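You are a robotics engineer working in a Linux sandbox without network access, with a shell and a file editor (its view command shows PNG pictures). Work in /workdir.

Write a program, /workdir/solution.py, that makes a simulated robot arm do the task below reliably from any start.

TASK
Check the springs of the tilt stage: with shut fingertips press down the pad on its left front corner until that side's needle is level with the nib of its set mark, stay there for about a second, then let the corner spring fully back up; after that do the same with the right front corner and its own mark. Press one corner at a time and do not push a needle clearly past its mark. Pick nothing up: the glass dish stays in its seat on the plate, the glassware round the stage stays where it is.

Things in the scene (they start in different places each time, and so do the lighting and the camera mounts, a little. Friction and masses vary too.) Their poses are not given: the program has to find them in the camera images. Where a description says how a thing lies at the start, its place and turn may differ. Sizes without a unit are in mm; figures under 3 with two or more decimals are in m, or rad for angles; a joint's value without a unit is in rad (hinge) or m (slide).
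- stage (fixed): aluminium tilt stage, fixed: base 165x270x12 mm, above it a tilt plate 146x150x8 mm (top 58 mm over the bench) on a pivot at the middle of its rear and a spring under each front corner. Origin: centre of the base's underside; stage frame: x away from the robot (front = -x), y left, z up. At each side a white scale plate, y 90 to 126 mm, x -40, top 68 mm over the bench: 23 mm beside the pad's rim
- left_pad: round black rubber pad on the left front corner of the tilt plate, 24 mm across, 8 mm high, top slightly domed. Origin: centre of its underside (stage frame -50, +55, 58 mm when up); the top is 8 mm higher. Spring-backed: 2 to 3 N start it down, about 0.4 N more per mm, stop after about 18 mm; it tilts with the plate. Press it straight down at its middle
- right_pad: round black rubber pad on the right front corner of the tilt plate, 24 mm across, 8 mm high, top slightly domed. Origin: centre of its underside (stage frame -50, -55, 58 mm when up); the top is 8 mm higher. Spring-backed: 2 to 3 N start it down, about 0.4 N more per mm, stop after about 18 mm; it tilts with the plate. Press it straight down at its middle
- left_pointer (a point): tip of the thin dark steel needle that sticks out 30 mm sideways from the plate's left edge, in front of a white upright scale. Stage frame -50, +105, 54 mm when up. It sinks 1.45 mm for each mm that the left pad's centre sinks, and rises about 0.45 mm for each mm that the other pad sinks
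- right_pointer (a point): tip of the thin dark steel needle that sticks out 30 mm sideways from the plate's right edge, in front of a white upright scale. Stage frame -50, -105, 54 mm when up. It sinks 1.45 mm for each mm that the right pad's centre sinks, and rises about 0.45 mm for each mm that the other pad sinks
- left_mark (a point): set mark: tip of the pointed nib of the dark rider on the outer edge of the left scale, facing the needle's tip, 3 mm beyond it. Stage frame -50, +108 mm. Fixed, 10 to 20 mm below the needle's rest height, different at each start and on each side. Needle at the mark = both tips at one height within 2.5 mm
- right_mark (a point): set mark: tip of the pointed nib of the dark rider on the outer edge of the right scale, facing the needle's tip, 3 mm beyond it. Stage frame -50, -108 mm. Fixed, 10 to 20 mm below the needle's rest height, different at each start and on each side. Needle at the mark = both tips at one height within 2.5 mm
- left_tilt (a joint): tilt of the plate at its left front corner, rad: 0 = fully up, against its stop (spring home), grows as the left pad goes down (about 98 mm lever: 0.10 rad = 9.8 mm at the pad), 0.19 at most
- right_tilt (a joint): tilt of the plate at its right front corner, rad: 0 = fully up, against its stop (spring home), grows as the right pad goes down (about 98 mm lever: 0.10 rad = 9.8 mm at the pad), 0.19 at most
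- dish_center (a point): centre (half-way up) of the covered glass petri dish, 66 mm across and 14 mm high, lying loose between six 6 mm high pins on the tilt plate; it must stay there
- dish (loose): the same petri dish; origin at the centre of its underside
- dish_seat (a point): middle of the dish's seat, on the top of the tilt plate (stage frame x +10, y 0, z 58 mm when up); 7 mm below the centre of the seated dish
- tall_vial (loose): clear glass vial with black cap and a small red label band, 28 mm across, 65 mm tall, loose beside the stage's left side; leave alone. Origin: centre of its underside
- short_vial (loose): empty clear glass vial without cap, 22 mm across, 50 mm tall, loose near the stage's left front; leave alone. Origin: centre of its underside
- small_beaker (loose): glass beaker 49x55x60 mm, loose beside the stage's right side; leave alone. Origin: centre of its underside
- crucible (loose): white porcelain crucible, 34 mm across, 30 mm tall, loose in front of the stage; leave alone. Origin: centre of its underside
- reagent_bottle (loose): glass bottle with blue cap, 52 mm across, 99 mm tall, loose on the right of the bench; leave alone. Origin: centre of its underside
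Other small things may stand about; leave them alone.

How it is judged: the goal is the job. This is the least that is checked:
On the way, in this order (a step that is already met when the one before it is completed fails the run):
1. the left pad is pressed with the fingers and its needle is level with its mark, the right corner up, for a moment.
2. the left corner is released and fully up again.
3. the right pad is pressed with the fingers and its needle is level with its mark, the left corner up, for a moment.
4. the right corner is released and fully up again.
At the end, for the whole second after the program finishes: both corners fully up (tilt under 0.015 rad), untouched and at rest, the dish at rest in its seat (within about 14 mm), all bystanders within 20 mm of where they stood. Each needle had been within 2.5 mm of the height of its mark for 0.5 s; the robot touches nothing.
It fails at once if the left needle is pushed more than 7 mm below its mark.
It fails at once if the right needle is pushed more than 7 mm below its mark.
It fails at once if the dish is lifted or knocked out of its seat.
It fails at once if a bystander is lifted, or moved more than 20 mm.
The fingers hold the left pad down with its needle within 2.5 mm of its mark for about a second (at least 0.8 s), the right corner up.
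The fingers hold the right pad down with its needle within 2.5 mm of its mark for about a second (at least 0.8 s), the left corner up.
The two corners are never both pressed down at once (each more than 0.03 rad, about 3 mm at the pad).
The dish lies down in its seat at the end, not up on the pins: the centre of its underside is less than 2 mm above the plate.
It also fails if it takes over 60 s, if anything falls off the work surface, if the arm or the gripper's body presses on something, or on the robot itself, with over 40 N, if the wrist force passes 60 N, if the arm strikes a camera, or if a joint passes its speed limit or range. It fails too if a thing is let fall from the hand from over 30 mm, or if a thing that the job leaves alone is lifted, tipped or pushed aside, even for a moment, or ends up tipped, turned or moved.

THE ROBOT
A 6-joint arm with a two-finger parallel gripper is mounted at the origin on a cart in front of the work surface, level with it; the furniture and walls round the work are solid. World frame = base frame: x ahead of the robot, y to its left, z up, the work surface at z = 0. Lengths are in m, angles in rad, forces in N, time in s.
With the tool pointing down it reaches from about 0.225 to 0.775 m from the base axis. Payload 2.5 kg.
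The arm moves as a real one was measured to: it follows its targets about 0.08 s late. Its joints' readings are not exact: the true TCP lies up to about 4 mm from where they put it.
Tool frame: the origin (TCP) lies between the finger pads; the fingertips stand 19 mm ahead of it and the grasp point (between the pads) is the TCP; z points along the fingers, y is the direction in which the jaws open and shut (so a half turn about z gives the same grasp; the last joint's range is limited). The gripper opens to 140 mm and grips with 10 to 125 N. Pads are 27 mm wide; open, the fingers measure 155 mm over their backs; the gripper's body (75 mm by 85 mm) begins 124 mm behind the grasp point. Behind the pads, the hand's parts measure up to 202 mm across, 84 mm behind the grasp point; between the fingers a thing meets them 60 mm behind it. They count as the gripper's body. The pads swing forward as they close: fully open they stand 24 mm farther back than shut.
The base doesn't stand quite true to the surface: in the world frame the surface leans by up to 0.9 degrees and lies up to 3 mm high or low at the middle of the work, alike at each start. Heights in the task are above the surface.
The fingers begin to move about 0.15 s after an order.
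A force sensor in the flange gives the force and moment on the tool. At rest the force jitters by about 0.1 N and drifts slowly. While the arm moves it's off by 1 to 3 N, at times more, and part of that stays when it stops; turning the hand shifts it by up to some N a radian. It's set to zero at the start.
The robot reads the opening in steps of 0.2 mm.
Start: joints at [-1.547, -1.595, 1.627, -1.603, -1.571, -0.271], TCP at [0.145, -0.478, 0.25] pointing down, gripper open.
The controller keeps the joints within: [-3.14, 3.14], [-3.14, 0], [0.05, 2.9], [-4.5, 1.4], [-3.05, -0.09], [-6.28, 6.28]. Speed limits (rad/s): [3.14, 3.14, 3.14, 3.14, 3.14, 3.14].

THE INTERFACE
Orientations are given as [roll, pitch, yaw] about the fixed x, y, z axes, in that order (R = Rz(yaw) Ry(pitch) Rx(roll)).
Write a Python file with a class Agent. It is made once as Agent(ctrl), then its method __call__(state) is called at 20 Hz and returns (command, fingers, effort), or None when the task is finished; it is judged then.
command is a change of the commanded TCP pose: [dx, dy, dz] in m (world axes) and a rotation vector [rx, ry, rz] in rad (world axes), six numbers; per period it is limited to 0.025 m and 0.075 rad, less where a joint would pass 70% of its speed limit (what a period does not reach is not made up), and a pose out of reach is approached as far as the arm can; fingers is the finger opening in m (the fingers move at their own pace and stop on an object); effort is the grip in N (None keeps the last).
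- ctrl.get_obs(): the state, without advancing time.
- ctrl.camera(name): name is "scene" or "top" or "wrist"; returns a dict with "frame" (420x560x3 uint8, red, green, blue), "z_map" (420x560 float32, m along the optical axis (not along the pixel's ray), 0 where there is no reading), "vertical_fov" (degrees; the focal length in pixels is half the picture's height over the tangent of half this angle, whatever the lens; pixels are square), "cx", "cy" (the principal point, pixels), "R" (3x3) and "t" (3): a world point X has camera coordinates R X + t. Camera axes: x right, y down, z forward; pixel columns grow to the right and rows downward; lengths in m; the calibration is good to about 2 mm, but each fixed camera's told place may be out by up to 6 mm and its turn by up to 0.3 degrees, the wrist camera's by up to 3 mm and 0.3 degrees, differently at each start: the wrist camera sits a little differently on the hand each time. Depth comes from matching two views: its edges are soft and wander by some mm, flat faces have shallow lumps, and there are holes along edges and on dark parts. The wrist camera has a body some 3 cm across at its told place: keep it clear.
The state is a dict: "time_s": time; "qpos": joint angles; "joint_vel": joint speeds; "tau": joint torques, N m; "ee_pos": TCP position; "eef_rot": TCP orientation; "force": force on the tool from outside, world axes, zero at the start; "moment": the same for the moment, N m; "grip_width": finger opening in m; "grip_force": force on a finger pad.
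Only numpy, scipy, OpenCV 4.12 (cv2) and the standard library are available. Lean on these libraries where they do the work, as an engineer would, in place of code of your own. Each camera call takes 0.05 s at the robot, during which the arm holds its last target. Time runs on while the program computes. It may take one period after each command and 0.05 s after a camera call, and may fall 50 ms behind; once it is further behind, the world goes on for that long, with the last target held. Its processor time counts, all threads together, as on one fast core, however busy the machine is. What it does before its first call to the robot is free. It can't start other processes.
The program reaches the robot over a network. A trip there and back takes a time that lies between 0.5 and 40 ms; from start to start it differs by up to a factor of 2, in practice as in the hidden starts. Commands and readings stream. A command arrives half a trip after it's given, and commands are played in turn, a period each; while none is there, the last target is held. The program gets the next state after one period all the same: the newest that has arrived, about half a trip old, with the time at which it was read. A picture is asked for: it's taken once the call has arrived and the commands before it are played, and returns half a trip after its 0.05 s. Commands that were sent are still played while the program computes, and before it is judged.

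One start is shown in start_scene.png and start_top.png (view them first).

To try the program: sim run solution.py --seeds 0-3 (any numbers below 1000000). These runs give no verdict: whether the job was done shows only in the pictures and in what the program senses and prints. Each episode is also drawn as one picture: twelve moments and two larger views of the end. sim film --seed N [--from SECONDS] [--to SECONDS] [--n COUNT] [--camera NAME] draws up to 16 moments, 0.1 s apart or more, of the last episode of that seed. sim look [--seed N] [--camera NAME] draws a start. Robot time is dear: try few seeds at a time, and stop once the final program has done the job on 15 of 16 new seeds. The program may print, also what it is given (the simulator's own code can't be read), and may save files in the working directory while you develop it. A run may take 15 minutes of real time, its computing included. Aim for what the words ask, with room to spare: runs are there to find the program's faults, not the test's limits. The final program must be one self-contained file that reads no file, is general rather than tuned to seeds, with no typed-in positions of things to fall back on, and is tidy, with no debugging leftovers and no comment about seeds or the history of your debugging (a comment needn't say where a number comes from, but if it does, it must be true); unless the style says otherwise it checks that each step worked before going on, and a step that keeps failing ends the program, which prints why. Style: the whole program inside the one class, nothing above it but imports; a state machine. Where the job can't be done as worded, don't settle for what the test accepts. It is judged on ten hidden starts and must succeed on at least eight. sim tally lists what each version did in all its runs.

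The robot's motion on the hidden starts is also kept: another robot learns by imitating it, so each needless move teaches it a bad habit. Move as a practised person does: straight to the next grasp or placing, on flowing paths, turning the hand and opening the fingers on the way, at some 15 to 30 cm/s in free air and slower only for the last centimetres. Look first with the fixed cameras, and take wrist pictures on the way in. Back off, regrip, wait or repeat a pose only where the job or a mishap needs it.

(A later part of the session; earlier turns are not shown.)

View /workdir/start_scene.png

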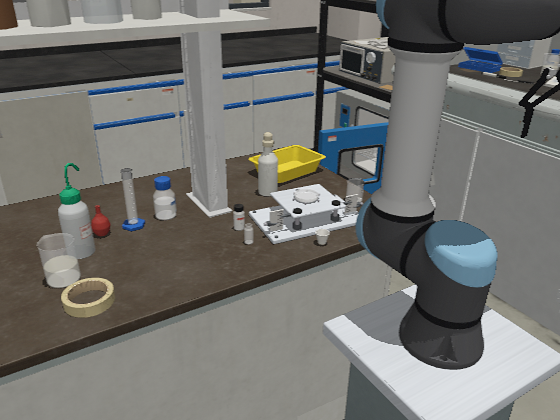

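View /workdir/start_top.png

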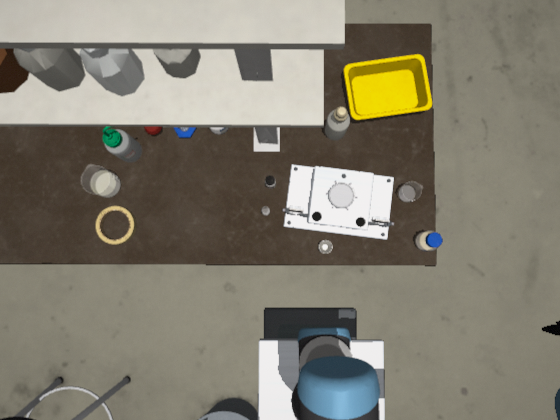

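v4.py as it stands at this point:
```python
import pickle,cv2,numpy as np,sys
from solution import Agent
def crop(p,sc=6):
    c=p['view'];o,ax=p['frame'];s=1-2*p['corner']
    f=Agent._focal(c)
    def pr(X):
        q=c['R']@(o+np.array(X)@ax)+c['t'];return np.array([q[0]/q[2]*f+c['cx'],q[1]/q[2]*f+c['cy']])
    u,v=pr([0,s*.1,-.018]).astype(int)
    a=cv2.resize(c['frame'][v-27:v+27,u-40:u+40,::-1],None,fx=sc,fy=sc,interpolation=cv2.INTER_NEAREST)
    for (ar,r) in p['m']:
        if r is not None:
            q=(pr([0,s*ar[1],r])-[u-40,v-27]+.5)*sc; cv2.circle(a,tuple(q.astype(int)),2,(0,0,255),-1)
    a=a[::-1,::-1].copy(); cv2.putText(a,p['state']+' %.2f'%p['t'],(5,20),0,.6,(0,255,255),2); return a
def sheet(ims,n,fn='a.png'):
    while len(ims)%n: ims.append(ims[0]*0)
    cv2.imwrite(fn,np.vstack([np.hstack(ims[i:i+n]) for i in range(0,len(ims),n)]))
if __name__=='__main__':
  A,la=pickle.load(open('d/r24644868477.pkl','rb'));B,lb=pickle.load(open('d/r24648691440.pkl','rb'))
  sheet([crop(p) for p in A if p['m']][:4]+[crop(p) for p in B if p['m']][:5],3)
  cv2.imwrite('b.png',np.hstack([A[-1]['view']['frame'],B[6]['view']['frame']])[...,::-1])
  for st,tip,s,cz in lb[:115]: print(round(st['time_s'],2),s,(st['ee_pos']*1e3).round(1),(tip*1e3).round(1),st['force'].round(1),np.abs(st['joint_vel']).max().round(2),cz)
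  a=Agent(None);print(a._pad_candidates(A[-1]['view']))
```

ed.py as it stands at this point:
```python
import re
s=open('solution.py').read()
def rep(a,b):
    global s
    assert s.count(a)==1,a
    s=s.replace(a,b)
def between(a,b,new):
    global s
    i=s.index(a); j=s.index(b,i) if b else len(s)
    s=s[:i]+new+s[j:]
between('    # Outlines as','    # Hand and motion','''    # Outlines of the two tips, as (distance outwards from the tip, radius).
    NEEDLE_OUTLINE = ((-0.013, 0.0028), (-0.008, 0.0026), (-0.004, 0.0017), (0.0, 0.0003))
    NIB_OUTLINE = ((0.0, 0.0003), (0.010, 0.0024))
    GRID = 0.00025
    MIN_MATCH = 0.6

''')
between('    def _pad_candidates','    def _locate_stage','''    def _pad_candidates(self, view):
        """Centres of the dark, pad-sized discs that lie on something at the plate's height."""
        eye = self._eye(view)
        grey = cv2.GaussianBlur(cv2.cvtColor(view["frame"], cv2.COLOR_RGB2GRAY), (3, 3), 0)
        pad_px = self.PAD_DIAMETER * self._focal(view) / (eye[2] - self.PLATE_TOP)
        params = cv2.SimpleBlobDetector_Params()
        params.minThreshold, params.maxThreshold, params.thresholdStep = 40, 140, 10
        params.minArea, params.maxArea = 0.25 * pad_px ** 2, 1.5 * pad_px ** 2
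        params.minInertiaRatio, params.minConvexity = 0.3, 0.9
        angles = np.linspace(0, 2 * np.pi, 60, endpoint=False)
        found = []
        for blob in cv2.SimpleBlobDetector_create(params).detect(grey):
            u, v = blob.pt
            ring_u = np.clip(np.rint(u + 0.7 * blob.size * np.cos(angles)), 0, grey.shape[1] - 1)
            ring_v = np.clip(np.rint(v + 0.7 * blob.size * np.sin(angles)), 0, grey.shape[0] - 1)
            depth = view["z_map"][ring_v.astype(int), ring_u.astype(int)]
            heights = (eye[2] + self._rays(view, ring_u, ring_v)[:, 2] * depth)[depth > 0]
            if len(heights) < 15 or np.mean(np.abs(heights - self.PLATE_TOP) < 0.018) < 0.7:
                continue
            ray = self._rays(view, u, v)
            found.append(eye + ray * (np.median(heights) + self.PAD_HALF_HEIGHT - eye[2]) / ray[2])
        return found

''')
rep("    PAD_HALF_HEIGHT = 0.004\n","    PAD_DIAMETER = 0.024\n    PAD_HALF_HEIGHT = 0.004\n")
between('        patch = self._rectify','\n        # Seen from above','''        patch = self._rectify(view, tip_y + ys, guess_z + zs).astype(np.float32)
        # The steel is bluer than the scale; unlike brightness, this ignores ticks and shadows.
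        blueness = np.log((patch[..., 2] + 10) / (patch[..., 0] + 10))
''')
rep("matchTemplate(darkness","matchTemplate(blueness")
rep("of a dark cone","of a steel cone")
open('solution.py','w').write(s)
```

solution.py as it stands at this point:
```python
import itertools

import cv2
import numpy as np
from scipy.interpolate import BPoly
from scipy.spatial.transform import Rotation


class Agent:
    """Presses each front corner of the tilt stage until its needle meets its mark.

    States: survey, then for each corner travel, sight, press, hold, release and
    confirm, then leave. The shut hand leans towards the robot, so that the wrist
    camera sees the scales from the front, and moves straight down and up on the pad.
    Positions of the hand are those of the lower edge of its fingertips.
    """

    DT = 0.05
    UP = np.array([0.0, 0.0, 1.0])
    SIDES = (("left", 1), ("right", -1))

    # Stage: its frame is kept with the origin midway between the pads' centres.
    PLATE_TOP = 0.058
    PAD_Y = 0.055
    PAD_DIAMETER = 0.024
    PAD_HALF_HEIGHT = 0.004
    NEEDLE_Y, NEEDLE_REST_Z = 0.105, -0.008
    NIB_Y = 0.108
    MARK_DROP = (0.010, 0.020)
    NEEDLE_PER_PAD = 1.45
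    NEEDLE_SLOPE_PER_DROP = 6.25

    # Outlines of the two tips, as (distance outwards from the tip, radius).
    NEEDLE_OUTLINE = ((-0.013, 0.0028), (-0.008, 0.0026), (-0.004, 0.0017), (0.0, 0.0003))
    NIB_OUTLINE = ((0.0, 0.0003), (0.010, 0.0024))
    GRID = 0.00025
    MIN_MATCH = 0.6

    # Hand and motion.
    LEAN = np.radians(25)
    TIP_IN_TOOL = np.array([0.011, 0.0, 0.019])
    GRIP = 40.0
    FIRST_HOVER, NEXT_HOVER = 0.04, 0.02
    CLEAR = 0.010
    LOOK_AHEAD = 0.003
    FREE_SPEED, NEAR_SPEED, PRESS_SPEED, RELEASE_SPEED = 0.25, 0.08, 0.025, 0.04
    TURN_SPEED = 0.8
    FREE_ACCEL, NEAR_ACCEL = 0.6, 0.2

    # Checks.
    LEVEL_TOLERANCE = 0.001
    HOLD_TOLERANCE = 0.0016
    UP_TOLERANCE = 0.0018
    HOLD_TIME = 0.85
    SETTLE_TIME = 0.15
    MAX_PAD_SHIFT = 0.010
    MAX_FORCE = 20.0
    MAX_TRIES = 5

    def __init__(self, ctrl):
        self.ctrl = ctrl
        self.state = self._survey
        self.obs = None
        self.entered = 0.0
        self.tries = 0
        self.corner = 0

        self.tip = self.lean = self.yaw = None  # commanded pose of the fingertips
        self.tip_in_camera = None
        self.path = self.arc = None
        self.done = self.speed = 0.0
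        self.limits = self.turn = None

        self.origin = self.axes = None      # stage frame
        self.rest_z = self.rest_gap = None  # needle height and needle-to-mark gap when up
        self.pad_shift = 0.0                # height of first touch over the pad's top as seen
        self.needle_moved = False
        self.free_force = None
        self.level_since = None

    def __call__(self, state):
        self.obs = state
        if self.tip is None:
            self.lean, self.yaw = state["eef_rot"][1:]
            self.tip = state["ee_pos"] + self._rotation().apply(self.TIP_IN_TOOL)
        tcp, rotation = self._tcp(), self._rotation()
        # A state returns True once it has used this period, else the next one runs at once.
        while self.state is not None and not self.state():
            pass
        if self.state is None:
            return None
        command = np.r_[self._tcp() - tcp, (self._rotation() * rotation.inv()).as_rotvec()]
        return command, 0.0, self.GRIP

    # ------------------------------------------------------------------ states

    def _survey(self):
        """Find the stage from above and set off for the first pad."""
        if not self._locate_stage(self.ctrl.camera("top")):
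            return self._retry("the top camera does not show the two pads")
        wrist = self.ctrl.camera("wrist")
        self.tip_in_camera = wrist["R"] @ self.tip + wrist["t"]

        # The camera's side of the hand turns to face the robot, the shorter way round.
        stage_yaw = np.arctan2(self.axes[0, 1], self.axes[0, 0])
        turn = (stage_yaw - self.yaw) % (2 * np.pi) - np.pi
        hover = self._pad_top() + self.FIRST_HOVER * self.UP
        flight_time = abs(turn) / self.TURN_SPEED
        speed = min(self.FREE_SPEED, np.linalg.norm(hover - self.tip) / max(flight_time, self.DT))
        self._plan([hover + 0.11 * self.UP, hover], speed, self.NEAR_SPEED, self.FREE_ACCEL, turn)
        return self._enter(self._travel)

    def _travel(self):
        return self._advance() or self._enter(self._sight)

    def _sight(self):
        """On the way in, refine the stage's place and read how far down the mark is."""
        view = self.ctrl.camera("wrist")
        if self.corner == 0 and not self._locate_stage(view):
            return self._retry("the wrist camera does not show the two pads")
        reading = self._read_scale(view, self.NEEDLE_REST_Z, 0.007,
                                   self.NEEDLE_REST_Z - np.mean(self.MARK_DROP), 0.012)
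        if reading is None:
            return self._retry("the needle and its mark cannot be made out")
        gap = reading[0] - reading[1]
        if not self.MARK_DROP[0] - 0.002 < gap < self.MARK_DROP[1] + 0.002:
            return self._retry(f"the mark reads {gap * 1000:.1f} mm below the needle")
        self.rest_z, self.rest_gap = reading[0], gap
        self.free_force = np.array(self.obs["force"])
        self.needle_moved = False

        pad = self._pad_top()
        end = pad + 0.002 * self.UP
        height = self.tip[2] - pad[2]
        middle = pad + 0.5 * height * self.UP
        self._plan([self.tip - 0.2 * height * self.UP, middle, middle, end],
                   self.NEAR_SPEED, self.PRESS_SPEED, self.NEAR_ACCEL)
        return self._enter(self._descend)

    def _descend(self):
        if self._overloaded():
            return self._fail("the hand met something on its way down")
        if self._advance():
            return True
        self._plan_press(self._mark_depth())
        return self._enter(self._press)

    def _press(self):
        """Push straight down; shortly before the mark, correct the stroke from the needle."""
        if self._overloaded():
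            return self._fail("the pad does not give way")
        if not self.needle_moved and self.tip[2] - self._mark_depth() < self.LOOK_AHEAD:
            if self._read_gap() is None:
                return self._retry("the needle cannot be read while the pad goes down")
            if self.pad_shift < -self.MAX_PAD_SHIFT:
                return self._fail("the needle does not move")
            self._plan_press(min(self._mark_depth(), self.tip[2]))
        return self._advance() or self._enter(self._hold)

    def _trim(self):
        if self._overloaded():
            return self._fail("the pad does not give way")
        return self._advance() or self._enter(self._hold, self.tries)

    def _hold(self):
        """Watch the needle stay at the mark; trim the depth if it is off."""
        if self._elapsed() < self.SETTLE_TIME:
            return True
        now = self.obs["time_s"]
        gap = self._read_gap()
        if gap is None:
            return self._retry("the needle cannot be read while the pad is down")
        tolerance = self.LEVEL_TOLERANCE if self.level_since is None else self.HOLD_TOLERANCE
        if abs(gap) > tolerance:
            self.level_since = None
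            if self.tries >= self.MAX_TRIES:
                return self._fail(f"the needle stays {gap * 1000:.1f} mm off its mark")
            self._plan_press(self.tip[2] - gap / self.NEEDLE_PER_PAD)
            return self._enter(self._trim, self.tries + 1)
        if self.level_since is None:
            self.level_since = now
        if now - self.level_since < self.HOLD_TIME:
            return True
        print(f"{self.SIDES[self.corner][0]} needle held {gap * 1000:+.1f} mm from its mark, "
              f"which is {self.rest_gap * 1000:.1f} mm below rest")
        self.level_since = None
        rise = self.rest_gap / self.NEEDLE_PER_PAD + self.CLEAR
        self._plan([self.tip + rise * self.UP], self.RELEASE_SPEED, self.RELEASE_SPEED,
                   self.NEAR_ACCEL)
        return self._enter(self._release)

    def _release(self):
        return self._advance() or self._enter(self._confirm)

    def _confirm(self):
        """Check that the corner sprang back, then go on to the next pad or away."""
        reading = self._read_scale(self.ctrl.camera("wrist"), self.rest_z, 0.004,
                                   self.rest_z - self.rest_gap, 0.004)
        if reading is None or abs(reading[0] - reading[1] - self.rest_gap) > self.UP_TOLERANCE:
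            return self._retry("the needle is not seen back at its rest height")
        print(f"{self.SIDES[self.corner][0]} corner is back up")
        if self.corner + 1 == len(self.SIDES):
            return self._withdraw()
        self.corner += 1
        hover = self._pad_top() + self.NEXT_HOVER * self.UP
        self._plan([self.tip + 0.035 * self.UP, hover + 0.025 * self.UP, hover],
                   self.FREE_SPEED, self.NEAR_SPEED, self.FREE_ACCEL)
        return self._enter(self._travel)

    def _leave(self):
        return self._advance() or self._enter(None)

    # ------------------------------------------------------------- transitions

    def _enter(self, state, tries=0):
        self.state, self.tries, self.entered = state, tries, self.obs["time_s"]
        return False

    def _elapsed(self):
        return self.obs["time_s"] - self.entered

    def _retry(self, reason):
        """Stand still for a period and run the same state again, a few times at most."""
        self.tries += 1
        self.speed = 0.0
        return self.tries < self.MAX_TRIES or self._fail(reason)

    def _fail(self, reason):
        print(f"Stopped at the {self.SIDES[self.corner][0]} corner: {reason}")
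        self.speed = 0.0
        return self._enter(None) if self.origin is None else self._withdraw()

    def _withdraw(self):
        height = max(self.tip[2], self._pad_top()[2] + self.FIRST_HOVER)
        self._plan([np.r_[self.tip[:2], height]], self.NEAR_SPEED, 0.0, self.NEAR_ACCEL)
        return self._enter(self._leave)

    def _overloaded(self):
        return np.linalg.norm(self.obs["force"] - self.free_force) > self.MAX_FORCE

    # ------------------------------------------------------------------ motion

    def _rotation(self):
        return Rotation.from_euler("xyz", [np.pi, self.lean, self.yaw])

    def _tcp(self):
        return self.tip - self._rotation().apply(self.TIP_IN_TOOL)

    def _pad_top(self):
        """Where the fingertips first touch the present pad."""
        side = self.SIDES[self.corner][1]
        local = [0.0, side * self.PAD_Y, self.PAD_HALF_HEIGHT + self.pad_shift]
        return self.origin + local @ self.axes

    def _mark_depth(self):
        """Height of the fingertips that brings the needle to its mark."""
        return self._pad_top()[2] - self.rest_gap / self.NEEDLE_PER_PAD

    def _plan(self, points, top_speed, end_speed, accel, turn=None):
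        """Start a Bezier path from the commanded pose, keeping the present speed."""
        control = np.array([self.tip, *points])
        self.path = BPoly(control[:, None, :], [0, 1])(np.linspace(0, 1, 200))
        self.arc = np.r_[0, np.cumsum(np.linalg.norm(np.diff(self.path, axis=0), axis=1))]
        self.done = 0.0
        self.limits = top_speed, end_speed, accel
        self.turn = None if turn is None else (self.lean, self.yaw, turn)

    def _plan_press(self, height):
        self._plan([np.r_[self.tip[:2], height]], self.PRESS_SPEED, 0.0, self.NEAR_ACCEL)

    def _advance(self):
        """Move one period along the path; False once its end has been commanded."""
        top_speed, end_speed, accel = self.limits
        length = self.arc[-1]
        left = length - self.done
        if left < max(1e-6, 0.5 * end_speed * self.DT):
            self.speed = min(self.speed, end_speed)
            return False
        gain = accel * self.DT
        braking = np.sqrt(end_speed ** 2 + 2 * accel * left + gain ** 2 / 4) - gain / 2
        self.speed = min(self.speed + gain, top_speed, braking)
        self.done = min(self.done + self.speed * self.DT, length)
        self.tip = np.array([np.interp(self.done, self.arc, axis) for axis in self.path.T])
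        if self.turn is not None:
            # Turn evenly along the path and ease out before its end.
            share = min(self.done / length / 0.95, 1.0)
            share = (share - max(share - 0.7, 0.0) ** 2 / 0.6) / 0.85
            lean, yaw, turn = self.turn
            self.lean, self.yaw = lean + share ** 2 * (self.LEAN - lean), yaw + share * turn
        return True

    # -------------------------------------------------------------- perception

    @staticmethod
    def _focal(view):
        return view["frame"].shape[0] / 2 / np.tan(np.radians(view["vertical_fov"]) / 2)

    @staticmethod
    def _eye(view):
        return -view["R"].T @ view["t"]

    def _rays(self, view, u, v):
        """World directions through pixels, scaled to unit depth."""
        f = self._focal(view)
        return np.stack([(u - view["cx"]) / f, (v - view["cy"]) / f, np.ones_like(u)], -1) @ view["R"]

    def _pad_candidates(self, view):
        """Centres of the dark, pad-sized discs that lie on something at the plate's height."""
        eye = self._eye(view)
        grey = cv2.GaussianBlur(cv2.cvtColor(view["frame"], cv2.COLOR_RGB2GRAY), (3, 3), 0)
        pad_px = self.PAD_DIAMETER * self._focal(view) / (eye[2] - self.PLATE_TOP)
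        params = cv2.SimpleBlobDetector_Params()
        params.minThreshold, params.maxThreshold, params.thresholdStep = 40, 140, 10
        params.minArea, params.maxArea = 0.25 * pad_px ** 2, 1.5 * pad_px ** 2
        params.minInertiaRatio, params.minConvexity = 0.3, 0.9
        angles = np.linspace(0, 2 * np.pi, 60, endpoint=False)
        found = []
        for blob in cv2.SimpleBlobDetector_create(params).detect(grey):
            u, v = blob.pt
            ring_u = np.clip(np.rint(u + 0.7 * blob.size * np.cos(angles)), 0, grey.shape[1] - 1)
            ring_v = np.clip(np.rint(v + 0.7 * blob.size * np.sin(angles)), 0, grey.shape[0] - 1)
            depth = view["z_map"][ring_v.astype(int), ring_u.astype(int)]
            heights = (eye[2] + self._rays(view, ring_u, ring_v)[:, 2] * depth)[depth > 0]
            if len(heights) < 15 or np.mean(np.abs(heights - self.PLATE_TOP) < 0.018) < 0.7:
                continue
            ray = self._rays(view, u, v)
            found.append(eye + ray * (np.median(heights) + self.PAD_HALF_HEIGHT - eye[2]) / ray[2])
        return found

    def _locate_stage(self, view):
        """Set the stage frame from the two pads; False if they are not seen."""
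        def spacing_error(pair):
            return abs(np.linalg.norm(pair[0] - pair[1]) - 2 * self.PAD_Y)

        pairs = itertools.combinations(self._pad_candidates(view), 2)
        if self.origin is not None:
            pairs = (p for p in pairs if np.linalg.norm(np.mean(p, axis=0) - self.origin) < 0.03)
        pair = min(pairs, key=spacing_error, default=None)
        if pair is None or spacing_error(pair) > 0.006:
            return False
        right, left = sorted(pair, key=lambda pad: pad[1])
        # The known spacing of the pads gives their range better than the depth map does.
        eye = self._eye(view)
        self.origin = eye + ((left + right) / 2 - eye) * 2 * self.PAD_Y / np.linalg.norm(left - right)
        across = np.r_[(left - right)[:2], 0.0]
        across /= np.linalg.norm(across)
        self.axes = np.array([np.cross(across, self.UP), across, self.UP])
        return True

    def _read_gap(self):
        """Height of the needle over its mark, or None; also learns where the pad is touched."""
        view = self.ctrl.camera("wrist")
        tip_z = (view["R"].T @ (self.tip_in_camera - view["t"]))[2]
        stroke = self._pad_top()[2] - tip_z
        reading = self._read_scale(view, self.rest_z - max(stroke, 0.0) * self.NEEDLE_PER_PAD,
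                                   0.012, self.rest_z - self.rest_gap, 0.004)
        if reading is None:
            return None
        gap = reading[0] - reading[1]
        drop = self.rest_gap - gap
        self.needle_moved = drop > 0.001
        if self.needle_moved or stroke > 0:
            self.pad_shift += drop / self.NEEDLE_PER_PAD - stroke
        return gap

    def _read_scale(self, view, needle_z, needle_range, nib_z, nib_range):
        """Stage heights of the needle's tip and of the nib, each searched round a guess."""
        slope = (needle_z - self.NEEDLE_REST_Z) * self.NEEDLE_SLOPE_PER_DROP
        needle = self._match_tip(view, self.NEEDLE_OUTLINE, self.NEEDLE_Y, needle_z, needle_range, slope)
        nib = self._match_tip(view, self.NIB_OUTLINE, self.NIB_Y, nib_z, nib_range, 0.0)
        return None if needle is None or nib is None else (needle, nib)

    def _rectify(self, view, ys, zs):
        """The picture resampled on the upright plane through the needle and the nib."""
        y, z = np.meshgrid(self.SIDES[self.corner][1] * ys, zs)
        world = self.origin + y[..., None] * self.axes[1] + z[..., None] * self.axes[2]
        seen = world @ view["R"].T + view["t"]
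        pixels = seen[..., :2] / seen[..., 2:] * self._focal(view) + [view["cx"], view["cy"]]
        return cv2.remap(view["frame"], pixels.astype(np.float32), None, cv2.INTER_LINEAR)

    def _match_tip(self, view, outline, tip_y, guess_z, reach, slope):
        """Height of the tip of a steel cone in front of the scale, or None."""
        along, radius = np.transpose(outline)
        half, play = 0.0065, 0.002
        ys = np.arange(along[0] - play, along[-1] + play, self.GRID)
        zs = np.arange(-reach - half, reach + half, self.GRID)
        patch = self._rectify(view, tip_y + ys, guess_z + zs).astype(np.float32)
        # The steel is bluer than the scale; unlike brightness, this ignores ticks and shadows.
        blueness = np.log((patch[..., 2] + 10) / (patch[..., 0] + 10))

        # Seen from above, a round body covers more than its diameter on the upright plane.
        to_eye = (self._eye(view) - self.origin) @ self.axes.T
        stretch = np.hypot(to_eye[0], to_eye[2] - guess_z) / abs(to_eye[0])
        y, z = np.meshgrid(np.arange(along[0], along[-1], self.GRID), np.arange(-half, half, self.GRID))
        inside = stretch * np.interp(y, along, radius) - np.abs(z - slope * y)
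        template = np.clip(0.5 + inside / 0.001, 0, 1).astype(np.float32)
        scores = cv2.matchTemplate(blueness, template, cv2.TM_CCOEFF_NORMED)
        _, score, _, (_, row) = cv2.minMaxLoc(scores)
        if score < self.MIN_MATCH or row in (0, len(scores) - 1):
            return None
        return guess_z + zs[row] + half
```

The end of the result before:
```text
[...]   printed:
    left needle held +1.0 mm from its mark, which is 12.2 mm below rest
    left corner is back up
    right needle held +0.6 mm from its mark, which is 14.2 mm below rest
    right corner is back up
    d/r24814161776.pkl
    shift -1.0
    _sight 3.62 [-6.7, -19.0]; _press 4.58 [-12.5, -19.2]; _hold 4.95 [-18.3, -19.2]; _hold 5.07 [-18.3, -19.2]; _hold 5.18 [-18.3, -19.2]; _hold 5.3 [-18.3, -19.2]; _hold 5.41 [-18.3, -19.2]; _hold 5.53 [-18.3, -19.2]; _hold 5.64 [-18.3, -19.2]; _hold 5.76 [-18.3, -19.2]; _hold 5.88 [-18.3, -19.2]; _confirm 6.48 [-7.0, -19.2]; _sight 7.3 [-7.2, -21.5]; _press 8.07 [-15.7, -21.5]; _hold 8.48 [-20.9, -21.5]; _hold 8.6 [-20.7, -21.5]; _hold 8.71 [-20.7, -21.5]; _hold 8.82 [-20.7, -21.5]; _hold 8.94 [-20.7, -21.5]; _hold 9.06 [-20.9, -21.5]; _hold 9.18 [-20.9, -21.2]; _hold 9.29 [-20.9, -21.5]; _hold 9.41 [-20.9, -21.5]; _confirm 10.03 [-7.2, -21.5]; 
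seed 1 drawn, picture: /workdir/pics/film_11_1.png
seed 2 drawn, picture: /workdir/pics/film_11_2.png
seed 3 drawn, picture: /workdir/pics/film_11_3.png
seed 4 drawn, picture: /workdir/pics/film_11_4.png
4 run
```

```bash
cd /workdir; cat > v6.py <<'E'
import pickle,cv2,numpy as np,sys
from v4 import crop,sheet
from solution import Agent
ims=[];big=[]
for fn in sys.argv[1:]:
    A,log=pickle.load(open(fn,'rb'))
    for c in (0,1):
        P=[p for p in A if p['m'] and p['corner']==c]
        pr=[p for p in P if p['state']=='_press'][-1]; H=[p for p in P if p['state']=='_hold']
        z=lambda p:Agent._eye(p['view'])[2]; g=lambda p:p['m'][0][1]-p['m'][1][1]
        hl=[l for l in log if l[2]=='_hold' and abs(l[0]['time_s']-H[-2]['t'])<.01][0]
        f0=[l for l in log if l[2]=='_descend' and l[0]['time_s']<H[0]['t']][-1][0]['force']
        print(fn,c,'gain %.2f'%((g(pr)-g(H[0]))/(z(pr)-z(H[0]))),'gap %.1f %.1f'%(g(pr)*1e3,g(H[0])*1e3),'dz %.2f'%((z(pr)-z(H[0]))*1e3),(hl[0]['force']-f0).round(1),'shift %.1f'%(hl[3]*1e3),'hold %.2f'%(H[-1]['t']-H[0]['t']))
        ims+=[crop(P[0],4),crop(H[-1],4)]
        big.append(cv2.resize(H[-1]['view']['frame'][130:300,140:350,::-1][::-1,::-1],None,fx=3.05,fy=3.05)[:510,:640])
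sheet(ims,4);sheet(big,2,'b.png')
E
python3 v6.py d/r24813050799.pkl d/r24813268976.pkl d/r24811582009.pkl d/r24814161776.pkl
```

View /workdir/b.png

View /workdir/pics/film_11_1.png

```text
d/r24813050799.pkl 0 gain 1.26 gap 9.4 1.4 dz 6.34 [-7.1  0.9  6.9] shift -3.8 hold 1.25
d/r24813050799.pkl 1 gain 1.29 gap 7.4 1.2 dz 4.77 [-6.4 -4.7  7.9] shift -5.2 hold 1.30
d/r24813268976.pkl 0 gain 1.33 gap 9.3 1.3 dz 6.03 [-5.   4.7  7.7] shift -2.6 hold 1.24
d/r24813268976.pkl 1 gain 1.63 gap 4.4 -0.2 dz 2.87 [-4.9 -2.   6.5] shift -1.7 hold 0.92
d/r24811582009.pkl 0 gain 1.25 gap 8.8 1.4 dz 5.96 [-7.   3.1  6.8] shift -3.6 hold 1.31
d/r24811582009.pkl 1 gain 1.39 gap 7.0 0.6 dz 4.65 [-7.7 -3.2  7.5] shift -4.0 hold 0.94
d/r24814161776.pkl 0 gain 1.34 gap 6.7 1.0 dz 4.30 [-3.8  4.9  6. ] shift -0.9 hold 0.92
d/r24814161776.pkl 1 gain 1.33 gap 5.8 0.6 dz 3.92 [-7.3 -1.5  7. ] shift -1.0 hold 0.93
```

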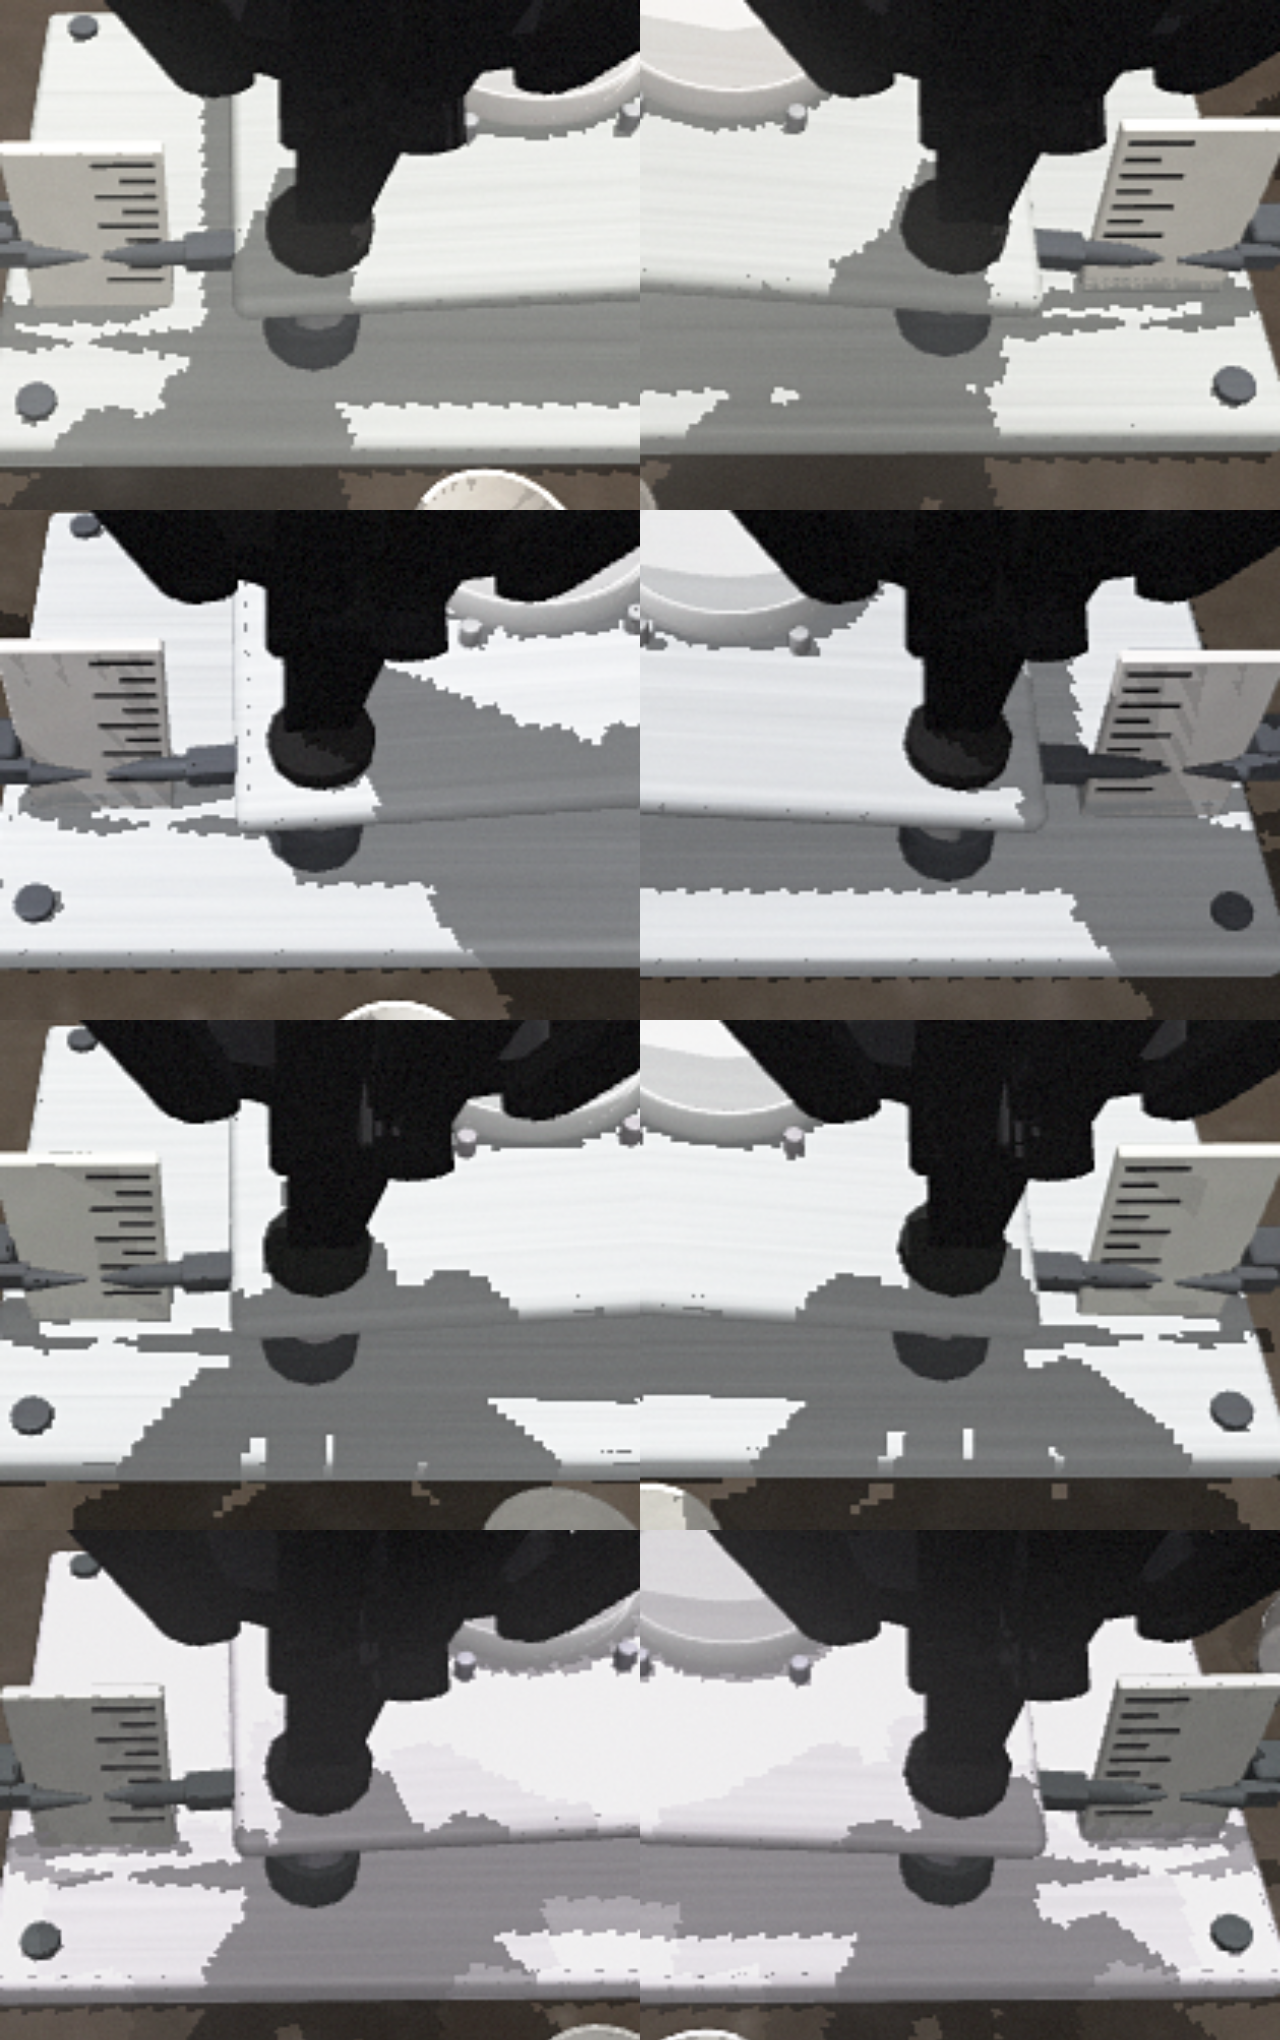

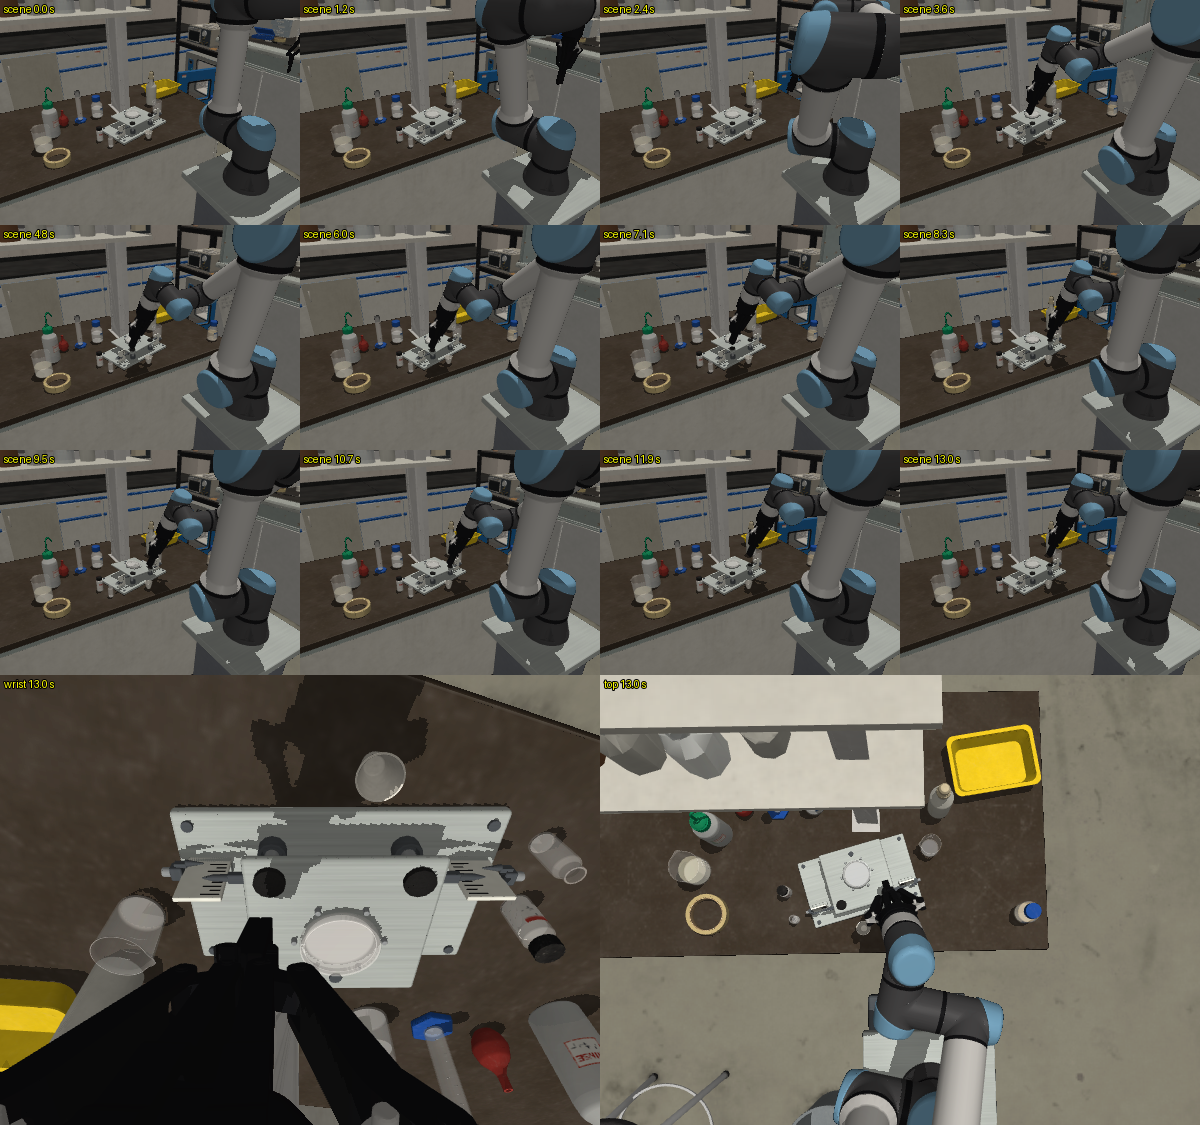

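```bash
cd /workdir; python3 - <<'E'
exec(open('ed.py').read().split("between('    # Outlines as'")[0])
rep("    NEEDLE_PER_PAD = 1.45\n    NEEDLE_SLOPE_PER_DROP = 6.25\n","    NEEDLE_PER_STROKE = 1.33  # per fingertip travel, measured under load\n    NEEDLE_SLOPE_PER_DROP = 6.25\n")
s=s.replace("NEEDLE_PER_PAD","NEEDLE_PER_STROKE")
between("    States: survey","    \"\"\"\n\n    DT","""    States: survey; then for each corner travel, sight, descend, press, hold (with trim
    if the needle is off), release and confirm; then leave. The shut hand leans towards
    the robot, so that the wrist camera sees the scales from the front, and moves straight
    down and up on the pad. Positions of the hand are those of its fingertips' lower edge.
""")
between("        self.tip = self.lean","    def __call__","""        # Commanded pose of the fingertips, and the path they follow.
        self.tip = self.lean = self.yaw = None
        self.path = self.arc = None
        self.done = self.speed = 0.0
        self.limits = self.turn = None

        # What has been sensed.
        self.tip_in_camera = None
        self.origin = self.axes = None      # stage frame
        self.rest_z = self.rest_gap = None  # needle height and needle-to-mark gap when up
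        self.pad_shift = 0.0                # height of first touch over the pad's top as seen
        self.needle_moved = False
        self.free_force = None
        self.level_since = None

""")
open('solution.py','w').write(s)
E
cat >> v6.py <<'E'
print('other needle: measured rise minus expected (mm); dish/bystander check')
a=Agent(None)
for fn in sys.argv[1:]:
    A,log=pickle.load(open(fn,'rb'));out=[]
    S=[[p for p in A if p['state']=='_sight' and p['corner']==c][-1] for c in (0,1)]
    gap=[p['m'][0][1]-p['m'][1][1] for p in S]
    for c in (0,1):
        H=[p for p in A if p['state']=='_hold' and p['corner']==c][-1]
        a.origin,a.axes=H['frame'];a.corner=1-c
        r=a._read_scale(H['view'],-.007+.31*gap[c],.007,-.007-gap[1-c],.005)
        out.append(None if r is None else round(float(r[0]-r[1]-gap[1-c]-.31*gap[c])*1e3,1))
    print(fn,out)
E
cat solution.py dbg_tail.py > dbg.py; sim run dbg.py --seeds 100-105 | tee o1.txt | cut -c1-230; python3 v6.py $(grep -o 'd/r.*pkl' o1.txt)
```

View /workdir/a.png

```text
seed 100: ran (12.63 s)
  peaks (forces smoothed over 0.04 s; joint_speed as a share of its limit): {'wrist_N': 10.74, 'joint_speed': 0.56}
  printed:
    left needle held -0.1 mm from its mark, which is 12.5 mm below rest
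    left corner is back up
    right needle held -0.3 mm from its mark, which is 18.2 mm below rest
    right corner is back up
    d/r24893534217.pkl
    shift -0.8
    _sight 3.77 [-6.0, -18.5]; _press 4.88 [-9.6, -17.7]; _hold 5.35 [-17.7, -17.5]; _hold 5.46 [-17.6, -17.5]; _hold 5.58 [-17.4, -17.7]; _hold 5.68 [-17.4, -17.5]; _hold 5.8 [-17.4, -17.5]; _hold 5.91 [-17.6, -17.5]; _hold 6.03 
seed 101: ran (12.03 s)
  peaks (forces smoothed over 0.04 s; joint_speed as a share of its limit): {'wrist_N': 10.82, 'joint_speed': 0.48}
  printed:
    left needle held -0.2 mm from its mark, which is 11.2 mm below rest
    left corner is back up
    right needle held +0.1 mm from its mark, which is 17.8 mm below rest
    right corner is back up
    d/r24889783979.pkl
    shift -3.8
    _sight 3.23 [-6.5, -17.7]; _press 4.13 [-6.8, -18.0]; _press 4.35 [-10.8, -18.0]; _hold 4.77 [-17.9, -18.0]; _hold 4.88 [-18.2, -18.0]; _hold 5.0 [-17.9, -18.0]; _hold 5.12 [-18.2, -18.0]; _hold 5.23 [-18.2, -18.0]; _hold 5.35
seed 102: ran (11.87 s)
  peaks (forces smoothed over 0.04 s; joint_speed as a share of its limit): {'wrist_N': 11.02, 'joint_speed': 0.52}
  printed:
    left needle held -0.1 mm from its mark, which is 11.5 mm below rest
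    left corner is back up
    right needle held +0.0 mm from its mark, which is 17.5 mm below rest
    right corner is back up
    d/r24885579574.pkl
    shift 1.3
    _sight 3.17 [-6.7, -18.2]; _press 4.23 [-14.3, -18.0]; _hold 4.6 [-18.1, -18.0]; _hold 4.72 [-18.1, -18.0]; _hold 4.83 [-18.1, -18.0]; _hold 4.95 [-18.1, -18.0]; _hold 5.06 [-18.1, -18.0]; _hold 5.17 [-17.8, -18.0]; _hold 5.29
seed 103: ran (12.22 s)
  peaks (forces smoothed over 0.04 s; joint_speed as a share of its limit): {'wrist_N': 10.7, 'joint_speed': 0.45}
  printed:
    left needle held +0.8 mm from its mark, which is 17.8 mm below rest
    left corner is back up
    right needle held +0.7 mm from its mark, which is 15.5 mm below rest
    right corner is back up
    d/r24890447616.pkl
    shift -2.6
    _sight 3.27 [-6.0, -23.7]; _press 4.43 [-14.8, -23.5]; _hold 4.9 [-22.7, -23.5]; _hold 5.02 [-22.7, -23.5]; _hold 5.13 [-22.7, -23.2]; _hold 5.25 [-22.7, -23.5]; _hold 5.37 [-22.7, -23.5]; _hold 5.48 [-22.9, -23.2]; _hold 5.6 
seed 104: ran (12.54 s)
  peaks (forces smoothed over 0.04 s; joint_speed as a share of its limit): {'wrist_N': 9.18, 'joint_speed': 0.58}
  printed:
    left needle held +0.0 mm from its mark, which is 13.0 mm below rest
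    left corner is back up
    right needle held -0.2 mm from its mark, which is 11.2 mm below rest
    right corner is back up
    d/r24909665342.pkl
    shift -3.6
    _sight 3.83 [-6.5, -19.5]; _press 4.79 [-10.1, -19.7]; _hold 5.26 [-18.7, -19.7]; _hold 5.57 [-19.7, -19.7]; _hold 5.68 [-19.7, -19.7]; _hold 5.8 [-19.7, -19.7]; _hold 5.92 [-19.7, -19.7]; _hold 6.03 [-19.7, -19.7]; _hold 6.15
seed 105: ran (12.49 s)
  peaks (forces smoothed over 0.04 s; joint_speed as a share of its limit): {'wrist_N': 11.34, 'joint_speed': 0.51}
  printed:
    left needle held +0.6 mm from its mark, which is 11.5 mm below rest
    left corner is back up
    right needle held -0.9 mm from its mark, which is 17.0 mm below rest
    right corner is back up
    d/r24914479514.pkl
    shift -2.4
    _sight 3.67 [-6.5, -18.0]; _press 4.69 [-9.6, -18.2]; _hold 5.21 [-17.5, -18.0]; _hold 5.33 [-17.4, -18.0]; _hold 5.44 [-17.4, -18.0]; _hold 5.56 [-17.4, -18.0]; _hold 5.67 [-17.4, -18.0]; _hold 5.79 [-17.2, -18.0]; _hold 5.91
seed 100 drawn, picture: /workdir/pics/film_17_100.png
seed 101 drawn, picture: /workdir/pics/film_17_101.png
seed 102 drawn, picture: /workdir/pics/film_17_102.png
seed 103 drawn, picture: /workdir/pics/film_17_103.png
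seed 104 drawn, picture: /workdir/pics/film_17_104.png
seed 105 drawn, picture: /workdir/pics/film_17_105.png
6 run
d/r24893534217.pkl 0 gain 1.47 gap 8.1 -0.2 dz 5.63 [-4.9  3.5  5.6] shift -0.9 hold 0.90
d/r24893534217.pkl 1 gain 1.38 gap 6.3 -0.0 dz 4.57 [-7.7 -2.   7.3] shift -0.9 hold 0.90
d/r24889783979.pkl 0 gain 1.34 gap 7.2 0.1 dz 5.28 [-6.2  1.8  6.4] shift -4.1 hold 0.93
d/r24889783979.pkl 1 gain 1.40 gap 5.2 0.1 dz 3.63 [-5.8 -3.4  8.3] shift -3.9 hold 0.92
d/r24885579574.pkl 0 gain 1.43 gap 3.7 -0.1 dz 2.66 [-5.1  3.8  6.5] shift 1.7 hold 0.93
d/r24885579574.pkl 1 gain 1.39 gap 5.8 0.0 dz 4.18 [-7.5 -2.9  7.2] shift 1.5 hold 0.93
d/r24890447616.pkl 0 gain 1.22 gap 8.7 0.8 dz 6.48 [-7.7  1.7  7.6] shift -2.1 hold 0.93
d/r24890447616.pkl 1 gain 1.22 gap 6.6 0.9 dz 4.61 [-5.5 -3.4  7. ] shift -2.6 hold 0.93
d/r24909665342.pkl 0 gain 1.26 gap 9.6 1.0 dz 6.80 [-3.7  3.6  7.1] shift -3.8 hold 1.24
d/r24909665342.pkl 1 gain 1.40 gap 5.4 -0.2 dz 3.98 [-6.1 -2.1  6. ] shift -3.6 hold 0.93
d/r24914479514.pkl 0 gain 1.30 gap 8.7 0.5 dz 6.25 [-4.9  2.2  5.9] shift -3.0 hold 0.93
d/r24914479514.pkl 1 gain 1.54 gap 6.7 -0.9 dz 4.89 [-7.8 -3.8  7.9] shift -2.8 hold 0.93
other needle: measured rise minus expected (mm); dish/bystander check
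d/r24893534217.pkl [-1.5, -1.0]
d/r24889783979.pkl [-1.0, -0.2]
d/r24885579574.pkl [-1.0, -1.3]
d/r24890447616.pkl [-1.5, -1.5]
d/r24909665342.pkl [-1.0, -1.0]
d/r24914479514.pkl [-1.0, -1.0]
```

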